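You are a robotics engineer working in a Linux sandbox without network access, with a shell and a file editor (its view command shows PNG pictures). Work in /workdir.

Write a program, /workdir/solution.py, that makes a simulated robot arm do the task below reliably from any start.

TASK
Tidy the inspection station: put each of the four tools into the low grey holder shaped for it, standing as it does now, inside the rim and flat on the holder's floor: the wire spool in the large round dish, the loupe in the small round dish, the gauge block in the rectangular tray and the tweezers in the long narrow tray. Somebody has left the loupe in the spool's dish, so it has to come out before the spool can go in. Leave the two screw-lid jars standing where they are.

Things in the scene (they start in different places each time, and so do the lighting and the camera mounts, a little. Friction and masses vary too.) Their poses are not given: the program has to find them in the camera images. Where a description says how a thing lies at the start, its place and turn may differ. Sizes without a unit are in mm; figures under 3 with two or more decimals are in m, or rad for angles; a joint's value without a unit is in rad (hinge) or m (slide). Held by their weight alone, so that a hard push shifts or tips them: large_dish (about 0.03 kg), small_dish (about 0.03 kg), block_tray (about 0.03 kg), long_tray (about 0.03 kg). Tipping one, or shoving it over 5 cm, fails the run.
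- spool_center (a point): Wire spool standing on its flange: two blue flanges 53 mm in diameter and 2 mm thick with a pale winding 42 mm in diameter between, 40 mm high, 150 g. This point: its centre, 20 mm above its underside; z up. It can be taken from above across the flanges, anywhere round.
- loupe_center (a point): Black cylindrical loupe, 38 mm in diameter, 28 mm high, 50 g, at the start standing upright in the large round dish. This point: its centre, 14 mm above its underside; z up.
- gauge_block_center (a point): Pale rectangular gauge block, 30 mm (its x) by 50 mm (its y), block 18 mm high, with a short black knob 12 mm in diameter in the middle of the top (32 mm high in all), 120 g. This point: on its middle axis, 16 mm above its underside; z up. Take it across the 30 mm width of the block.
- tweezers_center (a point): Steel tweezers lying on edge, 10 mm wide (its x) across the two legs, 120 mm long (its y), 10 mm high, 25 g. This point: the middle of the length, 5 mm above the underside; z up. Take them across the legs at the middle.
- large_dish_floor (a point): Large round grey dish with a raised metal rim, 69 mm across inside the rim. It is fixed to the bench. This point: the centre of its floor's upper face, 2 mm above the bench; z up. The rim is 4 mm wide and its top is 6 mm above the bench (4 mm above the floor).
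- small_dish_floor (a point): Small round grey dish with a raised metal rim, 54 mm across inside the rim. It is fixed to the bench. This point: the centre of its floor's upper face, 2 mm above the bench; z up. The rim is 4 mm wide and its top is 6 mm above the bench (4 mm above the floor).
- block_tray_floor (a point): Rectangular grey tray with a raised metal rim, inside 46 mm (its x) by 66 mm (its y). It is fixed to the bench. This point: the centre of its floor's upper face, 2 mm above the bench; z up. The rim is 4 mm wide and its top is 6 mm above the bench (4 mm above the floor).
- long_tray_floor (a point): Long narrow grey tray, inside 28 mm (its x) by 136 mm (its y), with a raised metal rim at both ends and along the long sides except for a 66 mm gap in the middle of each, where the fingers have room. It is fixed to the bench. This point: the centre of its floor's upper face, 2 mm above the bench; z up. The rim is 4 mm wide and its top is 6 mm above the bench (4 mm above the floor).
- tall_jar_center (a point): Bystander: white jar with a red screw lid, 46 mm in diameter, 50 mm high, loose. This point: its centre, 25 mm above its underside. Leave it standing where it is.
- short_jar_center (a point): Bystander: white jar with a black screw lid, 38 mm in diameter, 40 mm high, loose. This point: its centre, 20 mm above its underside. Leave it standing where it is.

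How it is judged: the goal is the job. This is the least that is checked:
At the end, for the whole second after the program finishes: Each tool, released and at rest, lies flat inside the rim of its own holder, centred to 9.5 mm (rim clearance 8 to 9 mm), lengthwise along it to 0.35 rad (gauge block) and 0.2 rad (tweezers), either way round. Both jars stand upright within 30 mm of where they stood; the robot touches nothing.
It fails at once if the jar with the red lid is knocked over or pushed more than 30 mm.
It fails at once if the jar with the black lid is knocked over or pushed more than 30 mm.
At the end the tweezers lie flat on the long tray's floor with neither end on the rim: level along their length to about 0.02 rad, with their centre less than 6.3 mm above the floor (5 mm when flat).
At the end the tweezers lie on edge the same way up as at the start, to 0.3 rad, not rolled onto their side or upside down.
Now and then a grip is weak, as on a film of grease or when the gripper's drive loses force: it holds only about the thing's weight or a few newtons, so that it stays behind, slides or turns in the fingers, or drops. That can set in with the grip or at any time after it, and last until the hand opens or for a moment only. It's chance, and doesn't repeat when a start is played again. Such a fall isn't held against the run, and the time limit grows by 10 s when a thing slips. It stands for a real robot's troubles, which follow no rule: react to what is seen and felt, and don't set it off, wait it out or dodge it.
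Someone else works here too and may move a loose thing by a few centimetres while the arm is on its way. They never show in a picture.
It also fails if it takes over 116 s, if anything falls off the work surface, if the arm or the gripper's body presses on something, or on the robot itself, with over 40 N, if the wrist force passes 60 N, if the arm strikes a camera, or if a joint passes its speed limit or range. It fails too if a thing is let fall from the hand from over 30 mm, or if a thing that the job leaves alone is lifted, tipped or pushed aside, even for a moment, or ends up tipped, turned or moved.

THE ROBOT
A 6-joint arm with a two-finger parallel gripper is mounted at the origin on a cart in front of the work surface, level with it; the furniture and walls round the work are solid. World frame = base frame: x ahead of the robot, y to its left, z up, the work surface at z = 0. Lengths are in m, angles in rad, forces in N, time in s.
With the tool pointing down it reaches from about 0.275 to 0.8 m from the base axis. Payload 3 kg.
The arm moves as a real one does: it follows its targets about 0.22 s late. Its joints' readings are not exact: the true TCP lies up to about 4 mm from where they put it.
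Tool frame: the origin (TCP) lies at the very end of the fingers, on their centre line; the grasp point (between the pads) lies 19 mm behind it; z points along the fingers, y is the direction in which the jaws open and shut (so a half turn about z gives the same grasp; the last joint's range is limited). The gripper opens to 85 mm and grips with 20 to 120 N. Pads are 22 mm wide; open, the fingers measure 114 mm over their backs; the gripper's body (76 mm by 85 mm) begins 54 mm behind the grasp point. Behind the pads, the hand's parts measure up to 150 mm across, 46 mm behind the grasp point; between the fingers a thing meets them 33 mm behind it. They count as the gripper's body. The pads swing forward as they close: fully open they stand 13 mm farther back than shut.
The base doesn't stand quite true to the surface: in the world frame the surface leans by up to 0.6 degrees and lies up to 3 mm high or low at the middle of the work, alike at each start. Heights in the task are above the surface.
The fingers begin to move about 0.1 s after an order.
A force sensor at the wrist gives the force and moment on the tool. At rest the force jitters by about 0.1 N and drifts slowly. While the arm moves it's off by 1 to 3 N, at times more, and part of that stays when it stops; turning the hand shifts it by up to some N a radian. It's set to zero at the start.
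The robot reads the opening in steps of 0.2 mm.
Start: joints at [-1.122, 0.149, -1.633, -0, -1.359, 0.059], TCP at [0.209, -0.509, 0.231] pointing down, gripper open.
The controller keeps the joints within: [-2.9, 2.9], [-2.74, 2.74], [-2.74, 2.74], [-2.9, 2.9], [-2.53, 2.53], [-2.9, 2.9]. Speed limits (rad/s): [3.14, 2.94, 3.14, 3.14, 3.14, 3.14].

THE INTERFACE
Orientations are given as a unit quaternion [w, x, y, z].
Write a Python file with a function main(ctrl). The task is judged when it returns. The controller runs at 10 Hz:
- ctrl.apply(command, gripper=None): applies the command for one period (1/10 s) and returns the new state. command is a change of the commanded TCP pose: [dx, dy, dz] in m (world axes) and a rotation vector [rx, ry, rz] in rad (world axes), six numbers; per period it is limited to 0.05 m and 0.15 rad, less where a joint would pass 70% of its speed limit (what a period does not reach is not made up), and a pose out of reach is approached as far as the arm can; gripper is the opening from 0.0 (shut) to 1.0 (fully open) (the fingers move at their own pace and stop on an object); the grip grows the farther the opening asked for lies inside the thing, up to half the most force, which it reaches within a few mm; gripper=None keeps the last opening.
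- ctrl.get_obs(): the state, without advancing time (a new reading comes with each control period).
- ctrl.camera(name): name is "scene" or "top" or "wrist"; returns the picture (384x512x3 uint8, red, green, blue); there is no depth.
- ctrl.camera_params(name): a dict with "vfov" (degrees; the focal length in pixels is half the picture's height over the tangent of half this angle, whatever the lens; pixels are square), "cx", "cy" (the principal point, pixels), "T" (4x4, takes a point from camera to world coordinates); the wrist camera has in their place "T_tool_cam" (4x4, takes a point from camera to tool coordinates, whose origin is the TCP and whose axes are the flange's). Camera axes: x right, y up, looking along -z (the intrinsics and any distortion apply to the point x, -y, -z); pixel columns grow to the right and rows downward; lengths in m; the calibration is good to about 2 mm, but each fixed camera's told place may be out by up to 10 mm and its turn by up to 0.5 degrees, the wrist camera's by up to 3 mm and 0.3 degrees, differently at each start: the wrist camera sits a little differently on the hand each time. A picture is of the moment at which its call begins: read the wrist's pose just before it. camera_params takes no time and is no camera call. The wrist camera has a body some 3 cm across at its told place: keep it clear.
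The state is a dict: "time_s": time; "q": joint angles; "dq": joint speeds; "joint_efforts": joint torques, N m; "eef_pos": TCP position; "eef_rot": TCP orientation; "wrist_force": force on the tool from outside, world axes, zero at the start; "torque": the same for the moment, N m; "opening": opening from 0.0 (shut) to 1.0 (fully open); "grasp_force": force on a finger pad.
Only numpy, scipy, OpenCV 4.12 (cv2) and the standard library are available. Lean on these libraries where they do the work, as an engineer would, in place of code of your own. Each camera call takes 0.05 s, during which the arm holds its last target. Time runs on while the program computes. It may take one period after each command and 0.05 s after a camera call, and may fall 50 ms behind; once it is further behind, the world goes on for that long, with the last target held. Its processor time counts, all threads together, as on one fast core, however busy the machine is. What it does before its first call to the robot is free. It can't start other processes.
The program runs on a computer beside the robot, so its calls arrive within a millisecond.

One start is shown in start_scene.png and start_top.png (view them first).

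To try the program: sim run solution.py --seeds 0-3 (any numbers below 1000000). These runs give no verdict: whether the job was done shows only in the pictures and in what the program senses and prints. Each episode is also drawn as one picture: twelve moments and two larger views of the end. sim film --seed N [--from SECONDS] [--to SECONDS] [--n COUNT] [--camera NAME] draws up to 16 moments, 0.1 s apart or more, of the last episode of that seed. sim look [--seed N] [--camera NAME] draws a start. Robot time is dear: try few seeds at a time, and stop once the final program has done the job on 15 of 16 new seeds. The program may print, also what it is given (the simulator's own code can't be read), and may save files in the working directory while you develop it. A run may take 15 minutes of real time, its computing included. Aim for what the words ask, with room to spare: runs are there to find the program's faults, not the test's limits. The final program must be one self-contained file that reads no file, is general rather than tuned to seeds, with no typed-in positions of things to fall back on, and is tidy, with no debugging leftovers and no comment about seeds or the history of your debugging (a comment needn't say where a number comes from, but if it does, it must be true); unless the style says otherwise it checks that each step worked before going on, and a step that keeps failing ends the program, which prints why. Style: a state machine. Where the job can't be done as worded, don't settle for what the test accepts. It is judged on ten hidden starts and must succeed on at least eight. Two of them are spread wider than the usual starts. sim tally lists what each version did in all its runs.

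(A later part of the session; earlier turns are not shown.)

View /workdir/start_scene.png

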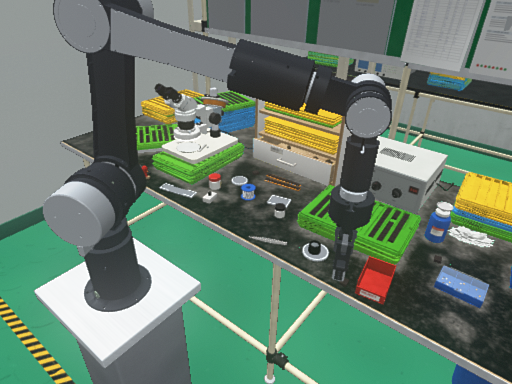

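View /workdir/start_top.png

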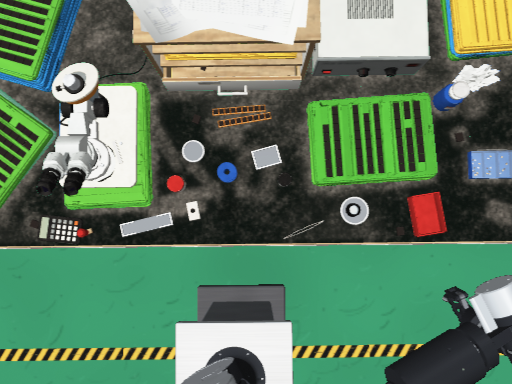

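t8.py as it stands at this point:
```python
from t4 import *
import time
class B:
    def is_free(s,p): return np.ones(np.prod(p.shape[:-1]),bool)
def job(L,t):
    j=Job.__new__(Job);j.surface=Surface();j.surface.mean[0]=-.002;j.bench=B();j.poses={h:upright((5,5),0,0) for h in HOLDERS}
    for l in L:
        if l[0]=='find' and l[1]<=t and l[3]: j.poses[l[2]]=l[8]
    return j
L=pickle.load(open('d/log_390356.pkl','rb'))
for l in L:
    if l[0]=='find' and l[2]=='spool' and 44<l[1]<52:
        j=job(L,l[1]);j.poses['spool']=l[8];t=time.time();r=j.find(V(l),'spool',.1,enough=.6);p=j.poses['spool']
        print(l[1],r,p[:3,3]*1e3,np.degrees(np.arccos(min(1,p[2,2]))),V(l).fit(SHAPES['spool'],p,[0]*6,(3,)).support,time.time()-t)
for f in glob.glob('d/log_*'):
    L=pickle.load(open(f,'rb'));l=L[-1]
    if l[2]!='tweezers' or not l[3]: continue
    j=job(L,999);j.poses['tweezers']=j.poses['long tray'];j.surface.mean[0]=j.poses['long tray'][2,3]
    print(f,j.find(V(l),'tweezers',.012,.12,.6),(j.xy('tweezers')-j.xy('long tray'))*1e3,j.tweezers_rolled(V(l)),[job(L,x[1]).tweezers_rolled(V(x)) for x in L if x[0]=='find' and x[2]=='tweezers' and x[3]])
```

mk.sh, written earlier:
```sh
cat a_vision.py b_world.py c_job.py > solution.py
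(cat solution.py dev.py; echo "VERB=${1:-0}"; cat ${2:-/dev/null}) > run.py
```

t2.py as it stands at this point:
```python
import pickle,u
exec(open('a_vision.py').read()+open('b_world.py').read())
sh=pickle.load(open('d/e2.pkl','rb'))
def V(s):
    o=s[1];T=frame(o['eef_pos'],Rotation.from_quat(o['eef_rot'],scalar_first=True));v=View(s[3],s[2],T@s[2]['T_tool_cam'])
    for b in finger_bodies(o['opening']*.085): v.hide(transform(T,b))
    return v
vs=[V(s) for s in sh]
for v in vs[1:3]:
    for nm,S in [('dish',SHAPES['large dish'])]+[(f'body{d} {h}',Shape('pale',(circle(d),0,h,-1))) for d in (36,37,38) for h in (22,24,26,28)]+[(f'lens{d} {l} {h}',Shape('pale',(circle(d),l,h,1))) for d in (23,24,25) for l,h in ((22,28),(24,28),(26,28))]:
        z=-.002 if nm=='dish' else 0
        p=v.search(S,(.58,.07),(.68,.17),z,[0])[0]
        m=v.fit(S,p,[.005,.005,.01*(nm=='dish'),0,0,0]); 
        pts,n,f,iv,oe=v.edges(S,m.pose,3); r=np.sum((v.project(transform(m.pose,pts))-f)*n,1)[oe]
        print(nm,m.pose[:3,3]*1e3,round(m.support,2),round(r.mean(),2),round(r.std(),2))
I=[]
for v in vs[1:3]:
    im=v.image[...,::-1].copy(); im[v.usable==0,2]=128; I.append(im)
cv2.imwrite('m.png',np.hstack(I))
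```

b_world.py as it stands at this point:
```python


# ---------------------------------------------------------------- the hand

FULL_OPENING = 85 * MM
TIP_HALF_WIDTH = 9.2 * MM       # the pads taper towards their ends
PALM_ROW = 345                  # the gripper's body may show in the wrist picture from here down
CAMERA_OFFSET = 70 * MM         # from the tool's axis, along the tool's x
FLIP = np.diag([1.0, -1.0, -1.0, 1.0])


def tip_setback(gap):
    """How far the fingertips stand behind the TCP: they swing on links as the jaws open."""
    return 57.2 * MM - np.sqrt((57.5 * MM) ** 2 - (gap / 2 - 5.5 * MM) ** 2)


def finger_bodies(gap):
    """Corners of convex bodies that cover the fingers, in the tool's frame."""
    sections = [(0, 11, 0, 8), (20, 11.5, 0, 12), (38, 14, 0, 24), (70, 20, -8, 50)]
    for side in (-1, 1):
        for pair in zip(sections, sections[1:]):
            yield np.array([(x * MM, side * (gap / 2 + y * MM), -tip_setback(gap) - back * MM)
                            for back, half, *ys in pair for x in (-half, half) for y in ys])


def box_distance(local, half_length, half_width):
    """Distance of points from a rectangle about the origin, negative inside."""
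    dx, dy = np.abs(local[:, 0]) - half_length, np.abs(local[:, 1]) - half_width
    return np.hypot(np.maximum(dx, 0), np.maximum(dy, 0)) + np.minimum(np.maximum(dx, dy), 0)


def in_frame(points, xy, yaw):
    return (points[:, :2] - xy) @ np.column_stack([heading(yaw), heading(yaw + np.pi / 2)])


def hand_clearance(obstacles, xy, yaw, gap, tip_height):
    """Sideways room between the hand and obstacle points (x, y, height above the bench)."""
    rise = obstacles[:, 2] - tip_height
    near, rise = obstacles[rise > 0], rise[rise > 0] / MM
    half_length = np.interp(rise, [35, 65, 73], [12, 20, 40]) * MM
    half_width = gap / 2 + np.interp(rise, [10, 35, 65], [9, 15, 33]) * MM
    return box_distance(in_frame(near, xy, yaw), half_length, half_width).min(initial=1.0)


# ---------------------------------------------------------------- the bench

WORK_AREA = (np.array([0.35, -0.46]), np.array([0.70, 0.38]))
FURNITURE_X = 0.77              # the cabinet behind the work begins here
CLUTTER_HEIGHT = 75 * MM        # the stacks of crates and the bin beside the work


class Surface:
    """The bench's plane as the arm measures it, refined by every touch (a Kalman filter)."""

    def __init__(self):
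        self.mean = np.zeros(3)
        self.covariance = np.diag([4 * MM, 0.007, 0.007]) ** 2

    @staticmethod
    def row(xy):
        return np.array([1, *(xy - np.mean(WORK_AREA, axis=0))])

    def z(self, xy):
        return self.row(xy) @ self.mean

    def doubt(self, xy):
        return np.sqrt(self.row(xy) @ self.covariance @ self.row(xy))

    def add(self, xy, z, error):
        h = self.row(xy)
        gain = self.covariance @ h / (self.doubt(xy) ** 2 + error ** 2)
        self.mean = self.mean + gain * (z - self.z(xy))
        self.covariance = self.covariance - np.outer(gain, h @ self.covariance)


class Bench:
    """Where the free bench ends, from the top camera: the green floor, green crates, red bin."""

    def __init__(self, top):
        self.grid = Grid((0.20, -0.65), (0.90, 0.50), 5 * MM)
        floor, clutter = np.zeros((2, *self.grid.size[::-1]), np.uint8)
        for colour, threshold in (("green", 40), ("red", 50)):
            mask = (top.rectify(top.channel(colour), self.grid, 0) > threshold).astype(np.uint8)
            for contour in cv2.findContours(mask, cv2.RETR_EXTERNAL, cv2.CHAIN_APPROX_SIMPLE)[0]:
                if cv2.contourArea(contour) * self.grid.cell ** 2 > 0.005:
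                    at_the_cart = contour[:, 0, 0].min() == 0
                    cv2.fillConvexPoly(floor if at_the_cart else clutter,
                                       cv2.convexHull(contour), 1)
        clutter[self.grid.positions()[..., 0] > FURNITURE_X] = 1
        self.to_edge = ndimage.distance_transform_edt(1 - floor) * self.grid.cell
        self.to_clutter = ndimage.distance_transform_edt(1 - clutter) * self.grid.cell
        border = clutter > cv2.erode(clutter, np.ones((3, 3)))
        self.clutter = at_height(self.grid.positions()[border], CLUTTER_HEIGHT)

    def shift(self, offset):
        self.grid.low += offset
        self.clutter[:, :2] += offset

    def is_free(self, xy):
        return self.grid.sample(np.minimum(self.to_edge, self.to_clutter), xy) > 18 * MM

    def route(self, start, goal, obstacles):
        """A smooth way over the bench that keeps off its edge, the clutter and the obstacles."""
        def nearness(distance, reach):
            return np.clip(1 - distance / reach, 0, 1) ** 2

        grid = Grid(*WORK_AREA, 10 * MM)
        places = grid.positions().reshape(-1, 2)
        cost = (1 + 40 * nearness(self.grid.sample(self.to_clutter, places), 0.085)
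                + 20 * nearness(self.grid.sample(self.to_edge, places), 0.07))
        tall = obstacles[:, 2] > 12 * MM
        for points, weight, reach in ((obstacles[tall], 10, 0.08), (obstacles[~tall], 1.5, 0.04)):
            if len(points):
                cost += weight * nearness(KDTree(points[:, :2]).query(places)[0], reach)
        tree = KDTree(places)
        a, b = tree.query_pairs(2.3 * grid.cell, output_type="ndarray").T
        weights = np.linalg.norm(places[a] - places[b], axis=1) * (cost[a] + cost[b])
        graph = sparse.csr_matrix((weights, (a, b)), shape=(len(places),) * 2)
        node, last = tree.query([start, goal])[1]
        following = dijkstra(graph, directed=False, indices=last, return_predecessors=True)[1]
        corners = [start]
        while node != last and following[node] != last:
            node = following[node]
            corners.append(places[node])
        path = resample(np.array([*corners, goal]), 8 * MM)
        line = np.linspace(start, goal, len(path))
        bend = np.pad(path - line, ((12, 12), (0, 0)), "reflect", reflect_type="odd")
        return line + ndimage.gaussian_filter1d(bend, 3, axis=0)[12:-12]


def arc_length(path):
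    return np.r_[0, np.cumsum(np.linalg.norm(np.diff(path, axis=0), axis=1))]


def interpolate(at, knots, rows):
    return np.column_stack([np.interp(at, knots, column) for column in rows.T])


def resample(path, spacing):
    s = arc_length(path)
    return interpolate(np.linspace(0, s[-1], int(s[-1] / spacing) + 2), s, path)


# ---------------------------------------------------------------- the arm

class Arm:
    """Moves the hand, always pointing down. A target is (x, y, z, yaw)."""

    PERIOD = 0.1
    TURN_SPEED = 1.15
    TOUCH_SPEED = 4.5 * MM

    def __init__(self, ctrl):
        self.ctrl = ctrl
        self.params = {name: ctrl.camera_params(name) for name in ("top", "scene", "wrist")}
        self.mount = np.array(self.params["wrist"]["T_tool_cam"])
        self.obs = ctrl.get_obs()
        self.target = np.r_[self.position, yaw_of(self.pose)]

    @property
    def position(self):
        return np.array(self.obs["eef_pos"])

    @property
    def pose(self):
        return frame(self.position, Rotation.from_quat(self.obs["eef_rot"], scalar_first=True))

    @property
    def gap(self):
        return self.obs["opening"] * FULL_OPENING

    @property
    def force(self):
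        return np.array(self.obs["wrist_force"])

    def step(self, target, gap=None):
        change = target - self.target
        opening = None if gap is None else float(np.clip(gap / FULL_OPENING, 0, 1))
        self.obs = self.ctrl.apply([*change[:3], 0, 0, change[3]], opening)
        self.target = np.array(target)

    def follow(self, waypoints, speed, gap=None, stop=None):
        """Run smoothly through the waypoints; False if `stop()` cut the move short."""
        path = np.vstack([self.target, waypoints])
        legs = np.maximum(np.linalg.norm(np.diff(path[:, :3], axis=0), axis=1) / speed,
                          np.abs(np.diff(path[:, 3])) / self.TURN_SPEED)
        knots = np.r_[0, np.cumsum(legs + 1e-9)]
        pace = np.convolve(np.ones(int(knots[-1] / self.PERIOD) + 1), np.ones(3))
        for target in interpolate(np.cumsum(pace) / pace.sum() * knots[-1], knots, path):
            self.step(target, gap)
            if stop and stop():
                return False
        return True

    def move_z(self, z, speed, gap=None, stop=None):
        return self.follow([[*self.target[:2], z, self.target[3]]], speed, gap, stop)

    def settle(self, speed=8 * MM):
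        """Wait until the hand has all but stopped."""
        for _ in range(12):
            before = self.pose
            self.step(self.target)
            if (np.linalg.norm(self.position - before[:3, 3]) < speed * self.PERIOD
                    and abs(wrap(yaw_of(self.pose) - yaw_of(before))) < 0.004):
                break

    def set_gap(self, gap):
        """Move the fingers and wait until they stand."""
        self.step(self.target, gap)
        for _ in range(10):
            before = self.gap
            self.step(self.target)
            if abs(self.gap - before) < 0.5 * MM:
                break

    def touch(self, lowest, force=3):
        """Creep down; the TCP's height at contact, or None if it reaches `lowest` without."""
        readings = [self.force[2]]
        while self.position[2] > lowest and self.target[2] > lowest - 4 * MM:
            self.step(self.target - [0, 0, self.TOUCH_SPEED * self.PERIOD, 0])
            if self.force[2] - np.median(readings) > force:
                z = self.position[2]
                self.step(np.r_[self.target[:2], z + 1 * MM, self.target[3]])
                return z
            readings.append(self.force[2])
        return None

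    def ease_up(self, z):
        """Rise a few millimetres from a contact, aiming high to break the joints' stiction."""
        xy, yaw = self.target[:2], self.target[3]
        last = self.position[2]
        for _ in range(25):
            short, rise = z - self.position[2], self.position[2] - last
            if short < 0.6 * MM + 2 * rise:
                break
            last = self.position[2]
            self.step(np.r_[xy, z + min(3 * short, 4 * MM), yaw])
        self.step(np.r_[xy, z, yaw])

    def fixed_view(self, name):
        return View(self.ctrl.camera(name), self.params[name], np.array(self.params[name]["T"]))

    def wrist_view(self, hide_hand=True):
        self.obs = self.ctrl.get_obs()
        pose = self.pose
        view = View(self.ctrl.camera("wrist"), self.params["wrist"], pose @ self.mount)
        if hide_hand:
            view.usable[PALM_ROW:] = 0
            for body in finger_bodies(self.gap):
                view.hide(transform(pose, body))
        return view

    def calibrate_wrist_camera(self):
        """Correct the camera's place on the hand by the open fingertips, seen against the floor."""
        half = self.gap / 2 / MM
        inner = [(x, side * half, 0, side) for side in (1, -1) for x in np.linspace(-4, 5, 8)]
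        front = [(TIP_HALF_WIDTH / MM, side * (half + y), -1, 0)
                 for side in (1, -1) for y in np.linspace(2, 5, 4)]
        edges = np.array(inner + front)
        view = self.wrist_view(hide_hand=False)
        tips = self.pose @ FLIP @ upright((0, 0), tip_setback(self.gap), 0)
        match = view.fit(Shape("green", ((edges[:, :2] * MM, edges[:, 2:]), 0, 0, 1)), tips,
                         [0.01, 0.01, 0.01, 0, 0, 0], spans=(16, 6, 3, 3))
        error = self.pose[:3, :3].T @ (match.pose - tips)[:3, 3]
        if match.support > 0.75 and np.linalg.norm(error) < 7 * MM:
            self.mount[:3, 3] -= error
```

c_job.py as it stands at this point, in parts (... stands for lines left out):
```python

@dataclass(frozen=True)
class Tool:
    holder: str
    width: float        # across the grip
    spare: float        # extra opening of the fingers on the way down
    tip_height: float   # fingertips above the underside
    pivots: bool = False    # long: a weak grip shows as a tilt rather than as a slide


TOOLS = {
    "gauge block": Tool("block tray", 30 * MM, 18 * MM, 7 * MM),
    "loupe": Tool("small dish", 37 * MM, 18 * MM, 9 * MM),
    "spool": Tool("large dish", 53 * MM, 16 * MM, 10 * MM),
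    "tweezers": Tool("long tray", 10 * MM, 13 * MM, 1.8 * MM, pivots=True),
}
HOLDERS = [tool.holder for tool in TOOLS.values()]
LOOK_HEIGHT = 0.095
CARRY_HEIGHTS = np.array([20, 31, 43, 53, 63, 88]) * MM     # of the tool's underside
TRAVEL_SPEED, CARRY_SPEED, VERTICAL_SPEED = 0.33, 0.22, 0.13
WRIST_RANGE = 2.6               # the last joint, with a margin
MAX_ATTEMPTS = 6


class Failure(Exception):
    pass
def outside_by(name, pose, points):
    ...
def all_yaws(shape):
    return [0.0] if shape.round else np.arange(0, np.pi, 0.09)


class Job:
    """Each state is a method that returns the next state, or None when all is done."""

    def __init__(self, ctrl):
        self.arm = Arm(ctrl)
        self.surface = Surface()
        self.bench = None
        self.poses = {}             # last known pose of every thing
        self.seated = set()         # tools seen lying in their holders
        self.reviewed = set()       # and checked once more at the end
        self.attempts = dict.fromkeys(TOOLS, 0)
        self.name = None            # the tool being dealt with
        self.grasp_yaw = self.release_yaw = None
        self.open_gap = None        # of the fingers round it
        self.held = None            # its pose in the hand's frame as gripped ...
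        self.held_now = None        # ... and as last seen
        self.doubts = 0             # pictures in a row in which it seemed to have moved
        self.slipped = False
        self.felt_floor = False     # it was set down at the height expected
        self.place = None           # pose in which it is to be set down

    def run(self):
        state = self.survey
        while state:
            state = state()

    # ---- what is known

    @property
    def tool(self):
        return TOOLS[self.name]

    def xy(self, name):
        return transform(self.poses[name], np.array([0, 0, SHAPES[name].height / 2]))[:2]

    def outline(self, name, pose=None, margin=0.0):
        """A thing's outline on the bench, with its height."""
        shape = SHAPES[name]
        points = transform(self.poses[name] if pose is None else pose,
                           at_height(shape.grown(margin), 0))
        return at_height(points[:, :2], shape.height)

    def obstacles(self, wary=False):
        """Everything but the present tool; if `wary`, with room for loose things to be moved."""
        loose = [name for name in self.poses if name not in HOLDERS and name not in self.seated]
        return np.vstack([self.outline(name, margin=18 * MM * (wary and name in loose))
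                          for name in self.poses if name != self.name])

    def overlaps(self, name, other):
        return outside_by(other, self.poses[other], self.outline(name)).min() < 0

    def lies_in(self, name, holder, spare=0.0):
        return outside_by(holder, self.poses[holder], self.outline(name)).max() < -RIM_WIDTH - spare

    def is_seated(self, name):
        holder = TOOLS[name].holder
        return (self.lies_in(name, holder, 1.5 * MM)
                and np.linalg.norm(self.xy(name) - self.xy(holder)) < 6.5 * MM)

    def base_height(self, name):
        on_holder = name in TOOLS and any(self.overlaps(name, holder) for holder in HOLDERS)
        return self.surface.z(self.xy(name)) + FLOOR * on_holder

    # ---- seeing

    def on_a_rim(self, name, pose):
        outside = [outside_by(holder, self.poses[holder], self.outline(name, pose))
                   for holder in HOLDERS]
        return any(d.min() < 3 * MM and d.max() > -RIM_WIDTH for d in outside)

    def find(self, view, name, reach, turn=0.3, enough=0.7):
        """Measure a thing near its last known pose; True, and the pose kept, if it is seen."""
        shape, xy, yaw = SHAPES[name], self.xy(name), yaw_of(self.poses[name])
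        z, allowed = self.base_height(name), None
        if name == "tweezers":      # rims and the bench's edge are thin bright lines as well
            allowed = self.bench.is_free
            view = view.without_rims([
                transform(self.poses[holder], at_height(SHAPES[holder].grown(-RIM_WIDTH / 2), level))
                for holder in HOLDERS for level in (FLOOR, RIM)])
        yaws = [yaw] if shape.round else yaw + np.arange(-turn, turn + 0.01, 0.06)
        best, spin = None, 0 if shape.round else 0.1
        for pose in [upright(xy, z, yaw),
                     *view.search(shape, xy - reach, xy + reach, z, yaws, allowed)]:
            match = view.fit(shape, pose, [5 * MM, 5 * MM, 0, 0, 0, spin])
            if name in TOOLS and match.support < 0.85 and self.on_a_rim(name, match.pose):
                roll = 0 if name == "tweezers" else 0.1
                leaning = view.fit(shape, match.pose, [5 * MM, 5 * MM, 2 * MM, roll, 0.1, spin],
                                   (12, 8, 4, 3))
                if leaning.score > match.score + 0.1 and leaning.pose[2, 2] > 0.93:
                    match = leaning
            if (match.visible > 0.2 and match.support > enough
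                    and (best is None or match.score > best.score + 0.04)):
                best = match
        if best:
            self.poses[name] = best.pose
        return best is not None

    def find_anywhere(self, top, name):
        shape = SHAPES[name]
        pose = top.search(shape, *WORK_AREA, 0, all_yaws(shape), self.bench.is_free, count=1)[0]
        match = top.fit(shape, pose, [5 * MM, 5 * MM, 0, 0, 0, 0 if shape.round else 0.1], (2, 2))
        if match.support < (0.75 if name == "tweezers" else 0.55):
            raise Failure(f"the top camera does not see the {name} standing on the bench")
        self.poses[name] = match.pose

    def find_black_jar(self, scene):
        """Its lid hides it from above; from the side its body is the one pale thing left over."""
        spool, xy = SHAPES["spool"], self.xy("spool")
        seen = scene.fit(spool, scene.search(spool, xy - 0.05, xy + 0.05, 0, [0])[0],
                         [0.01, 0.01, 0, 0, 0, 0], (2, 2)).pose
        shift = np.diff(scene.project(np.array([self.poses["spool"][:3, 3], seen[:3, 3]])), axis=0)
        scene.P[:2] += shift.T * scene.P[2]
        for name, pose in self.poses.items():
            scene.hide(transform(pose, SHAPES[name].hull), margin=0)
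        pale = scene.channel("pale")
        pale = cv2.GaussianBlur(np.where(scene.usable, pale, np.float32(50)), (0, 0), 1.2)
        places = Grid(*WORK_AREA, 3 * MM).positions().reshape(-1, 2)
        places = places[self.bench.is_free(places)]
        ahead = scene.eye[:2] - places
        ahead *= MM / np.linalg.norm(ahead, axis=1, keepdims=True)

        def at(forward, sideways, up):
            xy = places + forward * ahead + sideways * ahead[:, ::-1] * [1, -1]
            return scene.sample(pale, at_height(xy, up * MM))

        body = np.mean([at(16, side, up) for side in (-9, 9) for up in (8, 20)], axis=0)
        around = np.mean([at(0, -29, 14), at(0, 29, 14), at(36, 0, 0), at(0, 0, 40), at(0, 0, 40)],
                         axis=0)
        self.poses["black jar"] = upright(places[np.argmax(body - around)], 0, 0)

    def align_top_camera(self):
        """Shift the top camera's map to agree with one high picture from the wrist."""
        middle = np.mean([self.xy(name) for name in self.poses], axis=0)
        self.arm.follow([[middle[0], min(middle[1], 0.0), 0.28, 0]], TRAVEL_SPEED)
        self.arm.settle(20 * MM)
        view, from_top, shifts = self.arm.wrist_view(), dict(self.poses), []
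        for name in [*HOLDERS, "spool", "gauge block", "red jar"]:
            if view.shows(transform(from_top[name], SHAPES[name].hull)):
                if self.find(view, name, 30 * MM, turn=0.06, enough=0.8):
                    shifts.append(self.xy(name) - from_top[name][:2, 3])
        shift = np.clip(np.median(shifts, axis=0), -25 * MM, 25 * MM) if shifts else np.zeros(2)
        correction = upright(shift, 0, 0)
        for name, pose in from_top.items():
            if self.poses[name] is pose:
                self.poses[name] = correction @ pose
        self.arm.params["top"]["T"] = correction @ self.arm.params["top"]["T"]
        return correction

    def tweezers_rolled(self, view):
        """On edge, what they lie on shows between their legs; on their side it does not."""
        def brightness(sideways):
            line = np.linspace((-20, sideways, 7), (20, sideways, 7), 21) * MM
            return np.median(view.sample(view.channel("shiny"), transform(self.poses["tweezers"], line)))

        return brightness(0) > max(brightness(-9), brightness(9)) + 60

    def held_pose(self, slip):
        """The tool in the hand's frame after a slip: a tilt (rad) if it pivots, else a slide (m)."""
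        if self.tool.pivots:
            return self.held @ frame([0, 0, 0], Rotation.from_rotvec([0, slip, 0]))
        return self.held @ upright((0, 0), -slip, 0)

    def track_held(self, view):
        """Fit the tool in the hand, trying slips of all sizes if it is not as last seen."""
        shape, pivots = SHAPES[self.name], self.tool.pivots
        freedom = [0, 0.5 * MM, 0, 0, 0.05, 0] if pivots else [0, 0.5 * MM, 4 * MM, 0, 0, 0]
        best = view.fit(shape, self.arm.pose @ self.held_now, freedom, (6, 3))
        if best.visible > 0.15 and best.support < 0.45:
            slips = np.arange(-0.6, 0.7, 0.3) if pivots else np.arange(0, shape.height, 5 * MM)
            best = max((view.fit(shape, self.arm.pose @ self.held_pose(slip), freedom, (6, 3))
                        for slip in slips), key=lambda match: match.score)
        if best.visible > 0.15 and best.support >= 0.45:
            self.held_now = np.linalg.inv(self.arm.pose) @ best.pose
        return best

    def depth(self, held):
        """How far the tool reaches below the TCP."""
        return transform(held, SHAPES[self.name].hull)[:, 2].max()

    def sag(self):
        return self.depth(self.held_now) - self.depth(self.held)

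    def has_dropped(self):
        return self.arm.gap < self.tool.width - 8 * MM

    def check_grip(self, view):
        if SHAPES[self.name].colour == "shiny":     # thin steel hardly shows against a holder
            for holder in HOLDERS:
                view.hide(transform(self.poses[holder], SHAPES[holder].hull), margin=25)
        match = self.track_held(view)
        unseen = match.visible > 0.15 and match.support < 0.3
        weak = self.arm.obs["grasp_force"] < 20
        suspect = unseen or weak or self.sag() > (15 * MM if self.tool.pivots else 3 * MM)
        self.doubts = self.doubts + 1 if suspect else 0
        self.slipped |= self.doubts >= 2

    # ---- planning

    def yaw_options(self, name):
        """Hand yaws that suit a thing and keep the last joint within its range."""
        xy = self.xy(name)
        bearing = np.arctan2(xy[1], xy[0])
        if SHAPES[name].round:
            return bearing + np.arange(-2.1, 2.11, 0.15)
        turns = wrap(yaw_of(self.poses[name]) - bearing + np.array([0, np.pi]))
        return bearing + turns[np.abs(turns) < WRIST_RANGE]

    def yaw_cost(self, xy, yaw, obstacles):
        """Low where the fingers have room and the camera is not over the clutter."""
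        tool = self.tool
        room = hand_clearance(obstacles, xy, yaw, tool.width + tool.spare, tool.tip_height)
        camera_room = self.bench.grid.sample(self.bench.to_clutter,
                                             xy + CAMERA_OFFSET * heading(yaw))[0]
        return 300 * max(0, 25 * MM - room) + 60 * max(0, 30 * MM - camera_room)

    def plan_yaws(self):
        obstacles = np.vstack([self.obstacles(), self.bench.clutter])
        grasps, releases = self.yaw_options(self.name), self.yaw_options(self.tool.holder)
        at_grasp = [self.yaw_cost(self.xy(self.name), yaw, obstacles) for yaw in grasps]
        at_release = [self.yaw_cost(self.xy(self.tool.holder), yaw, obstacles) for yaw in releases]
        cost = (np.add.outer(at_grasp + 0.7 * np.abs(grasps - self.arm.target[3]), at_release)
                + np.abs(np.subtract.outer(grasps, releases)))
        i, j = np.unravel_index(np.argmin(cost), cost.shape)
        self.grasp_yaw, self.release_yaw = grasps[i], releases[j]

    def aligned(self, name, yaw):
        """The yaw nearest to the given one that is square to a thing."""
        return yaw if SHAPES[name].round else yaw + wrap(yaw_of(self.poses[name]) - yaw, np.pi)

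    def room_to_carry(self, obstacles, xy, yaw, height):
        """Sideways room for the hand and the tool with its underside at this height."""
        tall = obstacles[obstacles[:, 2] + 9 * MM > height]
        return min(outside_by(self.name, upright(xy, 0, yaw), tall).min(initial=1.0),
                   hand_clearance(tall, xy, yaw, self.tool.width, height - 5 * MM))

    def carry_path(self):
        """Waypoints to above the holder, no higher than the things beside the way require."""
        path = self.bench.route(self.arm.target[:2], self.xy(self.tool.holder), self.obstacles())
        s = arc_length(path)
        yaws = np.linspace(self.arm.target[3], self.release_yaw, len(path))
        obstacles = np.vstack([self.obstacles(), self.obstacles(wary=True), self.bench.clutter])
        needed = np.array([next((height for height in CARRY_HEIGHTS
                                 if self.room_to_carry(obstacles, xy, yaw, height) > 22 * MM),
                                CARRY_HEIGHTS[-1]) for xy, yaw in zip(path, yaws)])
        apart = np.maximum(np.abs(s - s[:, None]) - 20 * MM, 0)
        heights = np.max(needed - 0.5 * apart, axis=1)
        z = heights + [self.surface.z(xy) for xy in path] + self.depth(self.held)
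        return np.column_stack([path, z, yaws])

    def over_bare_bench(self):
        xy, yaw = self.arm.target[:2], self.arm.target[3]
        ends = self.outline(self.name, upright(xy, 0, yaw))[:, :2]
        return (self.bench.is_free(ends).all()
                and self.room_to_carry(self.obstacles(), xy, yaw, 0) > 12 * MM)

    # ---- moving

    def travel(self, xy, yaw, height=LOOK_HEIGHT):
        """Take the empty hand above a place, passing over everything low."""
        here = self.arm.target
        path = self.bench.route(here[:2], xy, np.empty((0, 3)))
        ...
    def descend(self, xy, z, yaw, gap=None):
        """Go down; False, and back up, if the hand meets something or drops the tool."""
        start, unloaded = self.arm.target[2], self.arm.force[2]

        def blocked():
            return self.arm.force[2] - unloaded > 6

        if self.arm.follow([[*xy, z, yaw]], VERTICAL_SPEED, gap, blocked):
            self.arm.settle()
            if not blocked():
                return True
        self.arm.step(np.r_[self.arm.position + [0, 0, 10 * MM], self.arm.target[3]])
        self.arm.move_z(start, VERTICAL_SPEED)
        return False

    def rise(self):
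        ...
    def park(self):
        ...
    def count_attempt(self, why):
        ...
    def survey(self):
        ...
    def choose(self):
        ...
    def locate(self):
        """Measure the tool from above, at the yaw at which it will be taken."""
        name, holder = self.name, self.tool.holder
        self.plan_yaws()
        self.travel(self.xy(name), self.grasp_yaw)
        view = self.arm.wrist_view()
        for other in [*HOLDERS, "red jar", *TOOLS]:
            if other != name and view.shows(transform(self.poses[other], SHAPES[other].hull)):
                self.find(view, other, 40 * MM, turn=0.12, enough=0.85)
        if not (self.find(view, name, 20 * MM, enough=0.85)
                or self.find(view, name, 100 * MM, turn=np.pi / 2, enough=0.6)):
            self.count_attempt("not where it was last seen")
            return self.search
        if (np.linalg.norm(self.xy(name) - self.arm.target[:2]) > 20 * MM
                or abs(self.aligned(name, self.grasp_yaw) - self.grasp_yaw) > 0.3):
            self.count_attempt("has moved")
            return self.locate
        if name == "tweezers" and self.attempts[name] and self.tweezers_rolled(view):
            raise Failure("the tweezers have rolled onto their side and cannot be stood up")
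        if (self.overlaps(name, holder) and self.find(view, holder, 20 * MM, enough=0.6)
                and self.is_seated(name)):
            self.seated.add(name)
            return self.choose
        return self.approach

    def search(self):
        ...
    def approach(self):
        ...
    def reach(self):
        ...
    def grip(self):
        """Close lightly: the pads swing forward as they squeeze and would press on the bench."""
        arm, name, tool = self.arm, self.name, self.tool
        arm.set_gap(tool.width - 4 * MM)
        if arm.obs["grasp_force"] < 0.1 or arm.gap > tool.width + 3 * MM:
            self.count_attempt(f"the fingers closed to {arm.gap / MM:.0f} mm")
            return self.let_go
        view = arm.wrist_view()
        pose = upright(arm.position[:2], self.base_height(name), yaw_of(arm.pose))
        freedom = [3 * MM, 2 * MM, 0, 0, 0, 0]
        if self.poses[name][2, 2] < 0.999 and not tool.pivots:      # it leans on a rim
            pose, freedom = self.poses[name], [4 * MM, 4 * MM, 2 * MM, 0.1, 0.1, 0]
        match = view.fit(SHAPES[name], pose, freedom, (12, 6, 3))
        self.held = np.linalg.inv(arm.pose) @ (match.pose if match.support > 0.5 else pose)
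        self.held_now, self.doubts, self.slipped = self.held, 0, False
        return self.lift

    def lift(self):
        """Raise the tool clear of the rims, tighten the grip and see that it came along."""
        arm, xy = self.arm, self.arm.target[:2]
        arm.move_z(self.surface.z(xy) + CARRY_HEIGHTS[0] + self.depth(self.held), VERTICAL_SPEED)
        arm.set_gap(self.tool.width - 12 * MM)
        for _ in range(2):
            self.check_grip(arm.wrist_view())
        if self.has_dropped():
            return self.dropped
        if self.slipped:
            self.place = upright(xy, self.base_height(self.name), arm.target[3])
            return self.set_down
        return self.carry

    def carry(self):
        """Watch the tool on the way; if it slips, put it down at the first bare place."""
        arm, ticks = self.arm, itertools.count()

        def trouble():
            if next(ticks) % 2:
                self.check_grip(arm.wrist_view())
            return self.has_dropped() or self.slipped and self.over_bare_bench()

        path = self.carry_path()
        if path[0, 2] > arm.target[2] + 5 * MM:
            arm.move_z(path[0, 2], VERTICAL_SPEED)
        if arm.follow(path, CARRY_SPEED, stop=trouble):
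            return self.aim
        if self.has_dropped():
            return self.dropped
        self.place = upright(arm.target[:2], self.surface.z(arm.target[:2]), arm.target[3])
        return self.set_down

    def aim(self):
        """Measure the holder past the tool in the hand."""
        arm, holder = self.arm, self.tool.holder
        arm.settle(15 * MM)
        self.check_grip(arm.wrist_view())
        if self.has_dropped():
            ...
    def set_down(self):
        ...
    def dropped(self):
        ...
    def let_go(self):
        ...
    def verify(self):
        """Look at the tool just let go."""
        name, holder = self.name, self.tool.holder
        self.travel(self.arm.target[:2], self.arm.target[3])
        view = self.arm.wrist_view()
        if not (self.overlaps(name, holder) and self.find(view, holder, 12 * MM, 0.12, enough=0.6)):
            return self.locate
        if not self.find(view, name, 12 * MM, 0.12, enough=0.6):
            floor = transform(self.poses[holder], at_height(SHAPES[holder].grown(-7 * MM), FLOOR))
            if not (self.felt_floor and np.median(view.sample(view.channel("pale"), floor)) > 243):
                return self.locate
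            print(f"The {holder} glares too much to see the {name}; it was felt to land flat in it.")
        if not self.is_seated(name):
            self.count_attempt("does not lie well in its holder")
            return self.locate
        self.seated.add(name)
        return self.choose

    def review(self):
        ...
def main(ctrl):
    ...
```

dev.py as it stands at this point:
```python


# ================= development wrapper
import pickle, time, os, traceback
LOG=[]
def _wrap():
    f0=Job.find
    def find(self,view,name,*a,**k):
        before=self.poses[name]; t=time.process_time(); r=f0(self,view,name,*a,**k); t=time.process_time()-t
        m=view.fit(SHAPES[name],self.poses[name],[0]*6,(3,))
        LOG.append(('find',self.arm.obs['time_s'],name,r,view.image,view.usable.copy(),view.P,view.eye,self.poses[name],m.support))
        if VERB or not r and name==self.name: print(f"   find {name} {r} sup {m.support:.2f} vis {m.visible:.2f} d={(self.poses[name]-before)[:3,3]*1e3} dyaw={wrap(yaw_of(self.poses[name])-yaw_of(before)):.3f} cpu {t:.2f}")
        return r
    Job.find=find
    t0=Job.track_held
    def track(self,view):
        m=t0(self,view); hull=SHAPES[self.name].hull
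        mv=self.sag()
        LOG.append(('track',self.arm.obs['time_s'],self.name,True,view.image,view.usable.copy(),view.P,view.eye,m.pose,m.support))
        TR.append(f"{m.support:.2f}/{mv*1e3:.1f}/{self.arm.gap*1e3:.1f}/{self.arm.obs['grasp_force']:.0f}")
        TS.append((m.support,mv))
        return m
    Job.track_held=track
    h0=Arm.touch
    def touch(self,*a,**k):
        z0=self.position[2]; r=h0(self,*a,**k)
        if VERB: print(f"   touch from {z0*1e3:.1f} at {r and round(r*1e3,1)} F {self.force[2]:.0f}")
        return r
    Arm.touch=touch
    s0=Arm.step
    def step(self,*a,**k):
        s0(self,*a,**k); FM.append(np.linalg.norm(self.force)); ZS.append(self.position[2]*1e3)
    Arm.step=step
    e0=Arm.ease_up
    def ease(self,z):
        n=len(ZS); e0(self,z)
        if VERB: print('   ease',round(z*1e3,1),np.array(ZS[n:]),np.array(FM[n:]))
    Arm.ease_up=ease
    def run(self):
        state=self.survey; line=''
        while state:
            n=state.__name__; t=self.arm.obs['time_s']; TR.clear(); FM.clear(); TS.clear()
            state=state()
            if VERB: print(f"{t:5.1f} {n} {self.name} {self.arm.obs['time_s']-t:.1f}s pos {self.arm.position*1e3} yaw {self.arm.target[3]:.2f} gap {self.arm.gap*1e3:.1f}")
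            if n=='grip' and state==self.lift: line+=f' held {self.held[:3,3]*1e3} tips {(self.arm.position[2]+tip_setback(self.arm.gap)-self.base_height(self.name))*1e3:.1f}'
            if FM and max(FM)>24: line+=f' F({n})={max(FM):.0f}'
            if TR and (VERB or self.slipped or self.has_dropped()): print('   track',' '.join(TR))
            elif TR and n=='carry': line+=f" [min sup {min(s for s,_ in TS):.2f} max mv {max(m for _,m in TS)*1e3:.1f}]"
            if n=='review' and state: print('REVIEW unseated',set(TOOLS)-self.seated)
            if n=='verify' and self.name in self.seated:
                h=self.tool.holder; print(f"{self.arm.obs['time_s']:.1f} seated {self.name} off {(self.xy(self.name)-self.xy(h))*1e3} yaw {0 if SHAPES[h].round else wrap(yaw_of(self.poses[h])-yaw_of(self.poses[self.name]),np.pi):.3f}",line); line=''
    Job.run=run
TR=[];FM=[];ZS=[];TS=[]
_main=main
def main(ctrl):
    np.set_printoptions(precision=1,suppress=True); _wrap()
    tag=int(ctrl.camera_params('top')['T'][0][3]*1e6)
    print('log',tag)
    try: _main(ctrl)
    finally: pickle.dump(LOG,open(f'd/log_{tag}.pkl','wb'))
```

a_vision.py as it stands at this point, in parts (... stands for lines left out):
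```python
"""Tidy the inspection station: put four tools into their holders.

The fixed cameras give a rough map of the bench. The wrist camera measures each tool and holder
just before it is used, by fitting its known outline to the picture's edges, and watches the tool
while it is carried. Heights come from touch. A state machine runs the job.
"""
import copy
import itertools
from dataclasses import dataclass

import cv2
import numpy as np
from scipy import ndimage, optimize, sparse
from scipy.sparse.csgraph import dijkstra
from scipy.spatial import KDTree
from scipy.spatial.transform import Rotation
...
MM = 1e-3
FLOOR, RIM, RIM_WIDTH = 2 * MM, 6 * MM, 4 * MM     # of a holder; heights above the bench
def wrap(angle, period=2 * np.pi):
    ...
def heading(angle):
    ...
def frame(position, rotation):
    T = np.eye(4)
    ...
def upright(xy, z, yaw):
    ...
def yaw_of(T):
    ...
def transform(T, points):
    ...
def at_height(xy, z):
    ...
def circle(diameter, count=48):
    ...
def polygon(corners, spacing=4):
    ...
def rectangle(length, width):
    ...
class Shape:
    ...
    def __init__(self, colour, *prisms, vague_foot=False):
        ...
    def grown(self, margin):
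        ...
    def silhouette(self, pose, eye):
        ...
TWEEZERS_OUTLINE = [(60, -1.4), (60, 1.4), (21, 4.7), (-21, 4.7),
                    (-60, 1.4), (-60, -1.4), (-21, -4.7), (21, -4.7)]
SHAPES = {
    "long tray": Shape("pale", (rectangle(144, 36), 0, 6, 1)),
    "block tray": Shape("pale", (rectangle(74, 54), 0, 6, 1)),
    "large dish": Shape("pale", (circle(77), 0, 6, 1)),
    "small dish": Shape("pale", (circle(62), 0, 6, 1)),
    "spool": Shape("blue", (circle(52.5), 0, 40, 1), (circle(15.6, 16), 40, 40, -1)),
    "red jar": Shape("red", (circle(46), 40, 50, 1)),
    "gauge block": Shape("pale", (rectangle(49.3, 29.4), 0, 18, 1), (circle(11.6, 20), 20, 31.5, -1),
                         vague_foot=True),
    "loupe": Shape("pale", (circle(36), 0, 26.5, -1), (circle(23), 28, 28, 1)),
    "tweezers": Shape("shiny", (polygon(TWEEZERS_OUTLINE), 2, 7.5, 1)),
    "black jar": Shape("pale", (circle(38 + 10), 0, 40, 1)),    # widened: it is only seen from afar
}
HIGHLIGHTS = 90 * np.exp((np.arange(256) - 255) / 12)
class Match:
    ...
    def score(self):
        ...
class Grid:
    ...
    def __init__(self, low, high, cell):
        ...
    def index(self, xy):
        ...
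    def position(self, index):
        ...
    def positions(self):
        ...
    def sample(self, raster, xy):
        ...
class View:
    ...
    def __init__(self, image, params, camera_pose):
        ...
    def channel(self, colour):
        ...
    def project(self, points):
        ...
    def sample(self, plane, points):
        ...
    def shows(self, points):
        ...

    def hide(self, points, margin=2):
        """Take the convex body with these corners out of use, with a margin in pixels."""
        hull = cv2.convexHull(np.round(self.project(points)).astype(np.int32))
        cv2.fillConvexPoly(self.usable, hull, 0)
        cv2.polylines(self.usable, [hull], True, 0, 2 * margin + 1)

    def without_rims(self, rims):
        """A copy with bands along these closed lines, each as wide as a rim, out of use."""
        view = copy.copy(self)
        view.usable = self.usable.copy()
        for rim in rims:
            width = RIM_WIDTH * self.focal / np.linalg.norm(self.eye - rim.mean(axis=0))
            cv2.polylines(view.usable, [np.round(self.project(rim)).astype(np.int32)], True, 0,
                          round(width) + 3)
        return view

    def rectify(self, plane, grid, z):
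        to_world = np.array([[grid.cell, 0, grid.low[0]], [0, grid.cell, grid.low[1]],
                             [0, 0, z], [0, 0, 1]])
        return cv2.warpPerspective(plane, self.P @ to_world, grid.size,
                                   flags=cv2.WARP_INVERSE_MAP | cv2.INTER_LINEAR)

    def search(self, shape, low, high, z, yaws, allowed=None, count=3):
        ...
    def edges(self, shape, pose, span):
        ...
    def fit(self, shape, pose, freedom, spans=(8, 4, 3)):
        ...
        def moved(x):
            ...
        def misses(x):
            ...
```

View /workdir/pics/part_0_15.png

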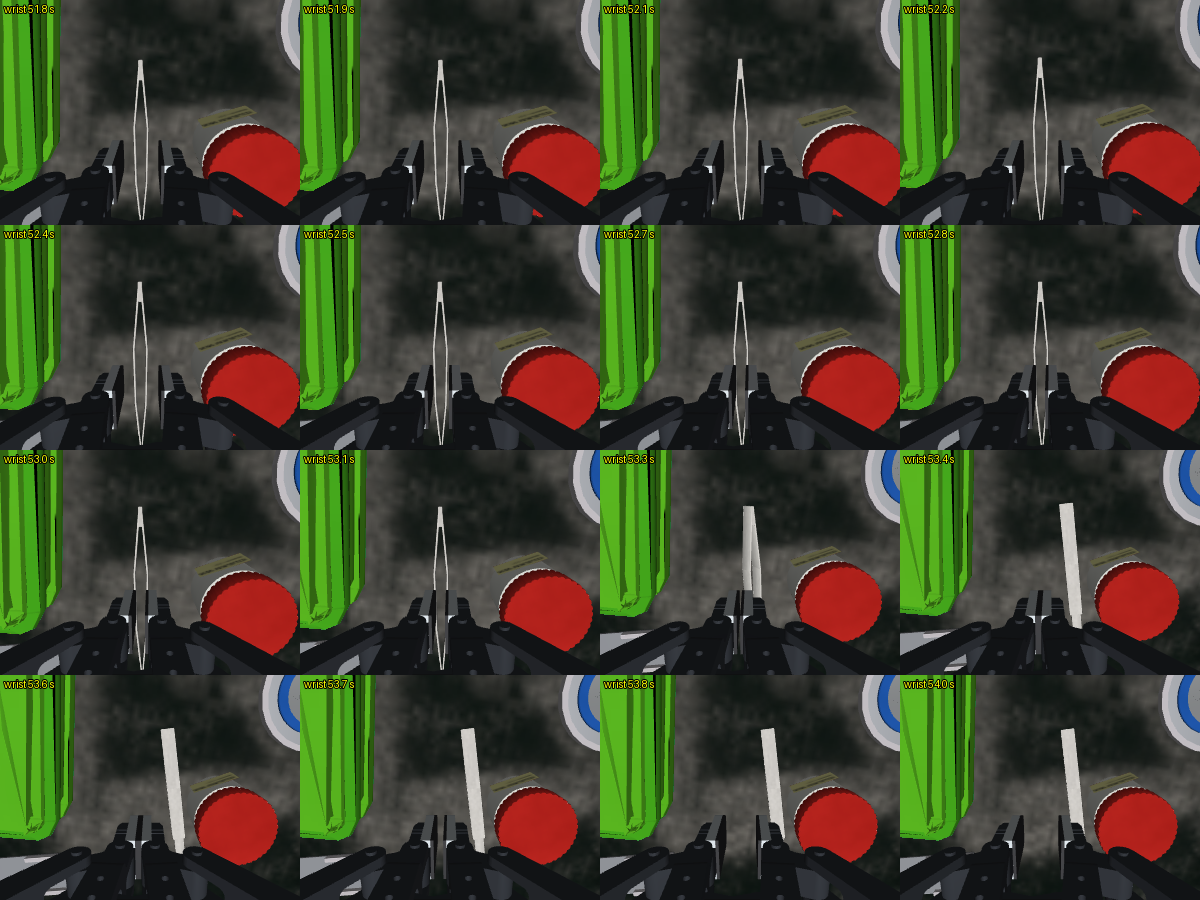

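```bash
cd /workdir; python3 - <<'E'
def sub(s,a,b):
    assert a in s, a
    return s.replace(a,b)
s=open('a_vision.py').read()
s=sub(s,'''from afar
}
''','''from afar
}
ROLLED_TWEEZERS = Shape("shiny", (polygon([(48, -3.3), (48, 3.3), (25, 3.6), (24, 4.9), (-60, 4.9),
                                           (-60, -4.9), (24, -4.9), (25, -3.6)]), 2, 7.5, 1))
''')
open('a_vision.py','w').write(s)
s=open('b_world.py').read()
s=sub(s,"def route(self, start, goal, obstacles):","def route(self, start, goal, obstacles, radius=0.0):")
s=sub(s,"(obstacles[tall], 10, 0.08), (obstacles[~tall], 1.5, 0.04)):","(obstacles[tall], 14, radius + 0.055),\n                                      (obstacles[~tall], 2.5, 0.04)):")
open('b_world.py','w').write(s)

s=open('c_job.py').read()
a=s.index("    def tweezers_rolled"); b=s.index("    def held_pose")
s=s[:a]+'''    def check_not_rolled(self, view):
        """Tweezers that have had a mishap may lie on their side, where they look like a bar."""
        if self.name != "tweezers" or not self.attempts[self.name]:
            return
        pose, view = self.poses[self.name], self.without_rims(view)
        freedom = [5 * MM, 2 * MM, 0, 0, 0, 0.03]
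        on_side = max(view.fit(ROLLED_TWEEZERS, pose @ upright((0, 0), 0, turn), freedom).support
                      for turn in (0, np.pi))
        if on_side > view.fit(SHAPES[self.name], pose, freedom).support + 0.08:
            raise Failure("the tweezers have rolled onto their side and cannot be stood up")

'''+s[b:]
s=sub(s,'''        if name == "tweezers" and self.attempts[name] and self.tweezers_rolled(view):
            raise Failure("the tweezers have rolled onto their side and cannot be stood up")
''','''        self.check_not_rolled(view)
''')
s=sub(s,'''        if not self.is_seated(name):
            self.count_attempt("does''','''        else:
            self.check_not_rolled(view)
        if not self.is_seated(name):
            self.count_attempt("does''')
a=s.index("            allowed = self.bench.is_free\n"); b=s.index("        yaws = [yaw] if")
s=s[:a]+"            view, allowed = self.without_rims(view), self.bench.is_free\n"+s[b:]
s=sub(s,'''    def find(self''','''    def without_rims(self, view):
        return view.without_bands(
            [transform(self.poses[holder], at_height(SHAPES[holder].grown(-RIM_WIDTH / 2), level))
             for holder in HOLDERS for level in (FLOOR, RIM)], RIM_WIDTH)

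    def find(self''')
# one light grip
s=sub(s,"arm.set_gap(tool.width - 4 * MM)","arm.set_gap(tool.width - SQUEEZE)")
s=sub(s,'arm.obs["grasp_force"] < 0.1 or','self.has_dropped() or')
s=sub(s,'''Close lightly: the pads swing forward as they squeeze and would press on the bench.''','''Close lightly: a hard squeeze presses a tool on the bench or shoots it out.''')
s=sub(s,"        return self.arm.gap < self.tool.width - 8 * MM",'''        return (self.arm.obs["grasp_force"] < 0.5
                and self.arm.gap < self.tool.width - SQUEEZE + 0.5 * MM)''')
s=sub(s,"        arm.set_gap(self.tool.width - 12 * MM)\n","        arm.settle(30 * MM)\n")
s=sub(s,", tighten the grip and see"," and see")
a=s.index("        weak = "); b=s.index("    # ---- planning")
s=s[:a]+'''        weak = self.arm.obs["grasp_force"] < 8
        moved = self.sag() / (15 * MM if self.tool.pivots else 3.5 * MM)
        self.doubts = self.doubts + 1 if unseen or weak or moved > 1 else 0
        self.slipped |= self.doubts >= 2 or moved > 2

'''+s[b:]
s=sub(s,"LOOK_HEIGHT =","SQUEEZE = 4 * MM                # the fingers are sent this far inside a tool\nLOOK_HEIGHT =")
s=sub(s,"[20, 31, 43, 53, 63, 88]","[13, 18, 38, 42, 51, 62, 89]")
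s=sub(s,"TRAVEL_SPEED, CARRY_SPEED, VERTICAL_SPEED = 0.33, 0.22, 0.13","TRAVEL_SPEED, VERTICAL_SPEED = 0.33, 0.13")
s=sub(s,"    pivots: bool","    speed: float        # when carried\n    pivots: bool")
s=sub(s,"7 * MM),\n","7 * MM, 0.24),\n");s=sub(s,"9 * MM),\n","9 * MM, 0.24),\n");s=sub(s,"16 * MM, 10 * MM),","16 * MM, 10 * MM, 0.24),");s=sub(s,"1.8 * MM, pivots","1.0 * MM, 0.16, pivots")
s=sub(s,"CARRY_SPEED","self.tool.speed")
s=sub(s,"obstacles[:, 2] + 9 * MM > height","1.1 * obstacles[:, 2] + 6 * MM > height")
s=sub(s,"self.tool.width, height - 5 * MM))","self.tool.width, height - 4 * MM))")
s=sub(s,"self.xy(self.tool.holder), self.obstacles())\n","self.xy(self.tool.holder), self.obstacles(),\n                                SHAPES[self.name].radius)\n")
s=sub(s,'''        z = heights + [self.surface.z(xy) for xy in path] + self.depth(self.held)
        return np.column_stack([path, z, yaws])
''','''        return np.column_stack([path, heights + [self.hand_level(xy) for xy in path], yaws])
''')
s=sub(s,'''    def carry_path(''','''    def hand_level(self, xy):
        """The TCP's height with the held tool on the bench, erring on the high side."""
        return self.surface.z(xy) + 2 * self.surface.doubt(xy) + self.depth(self.held)

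    def carry_path(''')
s=sub(s,"self.surface.z(xy) + CARRY_HEIGHTS[0] + self.depth(self.held)","self.hand_level(xy) + CARRY_HEIGHTS[0]")
a=s.index("    def over_bare_bench"); b=s.index("    # ---- moving")
s=s[:a]+'''    def can_put_down(self):
        """Whether there is nothing but the bench or an empty holder under the hand."""
        xy, yaw = self.arm.position[:2], yaw_of(self.arm.pose)
        obstacles = self.obstacles()
        return (self.bench.is_free(self.outline(self.name, upright(xy, 0, yaw))[:, :2]).all()
                and self.room_to_carry(obstacles[obstacles[:, 2] > RIM], xy, yaw, 0) > 15 * MM)

'''+s[b:]
a=s.index("    def carry(self)"); b=s.index("    def aim(")
s=s[:a]+'''    def carry(self):
        """Watch the tool on the way; if it slips, put it down as soon as there is room."""
        arm = self.arm

        def trouble():
            if not self.has_dropped():
                self.check_grip(arm.wrist_view())
            return self.has_dropped() or self.slipped and self.can_put_down()

        path = self.carry_path()
        climb = np.r_[arm.target[:2], path[0, 2], arm.target[3]]
        if arm.follow([climb, *path], self.tool.speed, stop=trouble):
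            return self.aim
        arm.halt()
        if self.has_dropped():
            return self.dropped
        self.place = upright(arm.target[:2], self.surface.z(arm.target[:2]), arm.target[3])
        return self.set_down

'''+s[b:]
s=sub(s,'''        loose = [name for name in self.poses if name not in HOLDERS and name not in self.seated]
''','''        loose = set(TOOLS) - self.seated
''').replace("with room for loose things to be moved","with room for loose tools to be moved")
s=sub(s,"        self.arm.step(np.r_[self.arm.position + [0, 0, 10 * MM], self.arm.target[3]])\n","        self.arm.halt(rise=10 * MM)\n")
open('c_job.py','w').write(s)

s=open('b_world.py').read()
s=sub(s,'''    def move_z(''','''    def halt(self, rise=0.0):
        """Call the target back to where the hand is, in steps that the controller accepts."""
        goal = np.r_[self.position + [0, 0, rise],
                     self.target[3] + wrap(yaw_of(self.pose) - self.target[3])]
        while not np.allclose(goal, self.target):
            change = goal - self.target
            self.step(self.target + change / max(1, np.linalg.norm(change[:3]) / 0.04,
                                                 abs(change[3]) / 0.11))

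    def move_z(''')
open('b_world.py','w').write(s)
s=open('a_vision.py').read()
s=sub(s,"import itertools\n","")
a=s.index("    def without_rims"); b=s.index("    def rectify")
s=s[:a]+'''    def without_bands(self, loops, width):
        """A copy in which bands along these closed lines are out of use."""
        view = copy.copy(self)
        view.usable = self.usable.copy()
        for loop in loops:
            pixels = width * self.focal / np.linalg.norm(self.eye - loop.mean(axis=0))
            cv2.polylines(view.usable, [np.round(self.project(loop)).astype(np.int32)], True, 0,
                          round(pixels) + 3)
        return view

'''+s[b:]
open('a_vision.py','w').write(s)
s=open('dev.py').read()
s=sub(s,"""*1e3:.1f}]\"""","""*1e3:.1f} F {self.arm.obs['grasp_force']:.0f} gap {self.arm.gap*1e3:.1f} zmax {max(ZS[-len(FM):]):.0f}]\"""")
s=sub(s,"' '.join(TR))","' '.join(TR[-7:]))")
open('dev.py','w').write(s)
E
sh mk.sh 0; sed -i '/^L=pickle/,$d' t8.py; cat >> t8.py <<'E'
for f in glob.glob('d/log_*'):
    L=pickle.load(open(f,'rb'));print(f,end=' ')
    for x in L:
        if x[0]=='find' and x[2]=='tweezers' and x[3] and x[7][2]>.2:
            j=job(L,x[1]);j.name='tweezers';j.attempts={'tweezers':1}
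            v=j.without_rims(V(x));p=j.poses['tweezers'];fr=[.005,.002,0,0,0,.03]
            print(round(x[1]),'%.2f/%.2f'%(v.fit(SHAPES['tweezers'],p,fr).support,max(v.fit(ROLLED_TWEEZERS,p@upright((0,0),0,t),fr).support for t in(0,np.pi))),end='  ')
    print()
J=[x for f in glob.glob('d/log_*') for x in pickle.load(open(f,'rb')) if x[0]=='find' and x[2]=='red jar' and x[7][2]<.3]
for d in (42,43,44,45,46):
    print(d,[(lo,round(np.mean([V(x).fit(Shape('red',(circle(d),lo,50,1)),x[8],[.005,.005,0,0,0,0],(12,8,4,3)).support for x in J]),2)) for lo in (38,40,42,44)])
E
python3 t8.py
```

```text
d/log_384390.pkl 53 1.00/0.72  62 0.91/0.66  
d/log_383596.pkl 47 0.97/0.69  57 0.74/0.97  58 0.72/0.97  69 0.76/0.91  
d/log_384298.pkl 57 1.00/0.68  70 0.99/0.64  
d/log_391518.pkl 49 1.00/0.64  56 0.70/0.89  57 0.71/0.89  
42 [(38, np.float64(0.71)), (40, np.float64(0.71)), (42, np.float64(0.7)), (44, np.float64(0.67))]
43 [(38, np.float64(0.77)), (40, np.float64(0.82)), (42, np.float64(0.88)), (44, np.float64(0.87))]
44 [(38, np.float64(0.97)), (40, np.float64(0.95)), (42, np.float64(0.85)), (44, np.float64(0.93))]
45 [(38, np.float64(0.94)), (40, np.float64(0.97)), (42, np.float64(0.97)), (44, np.float64(0.95))]
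46 [(38, np.float64(0.53)), (40, np.float64(0.55)), (42, np.float64(0.66)), (44, np.float64(0.67))]
```

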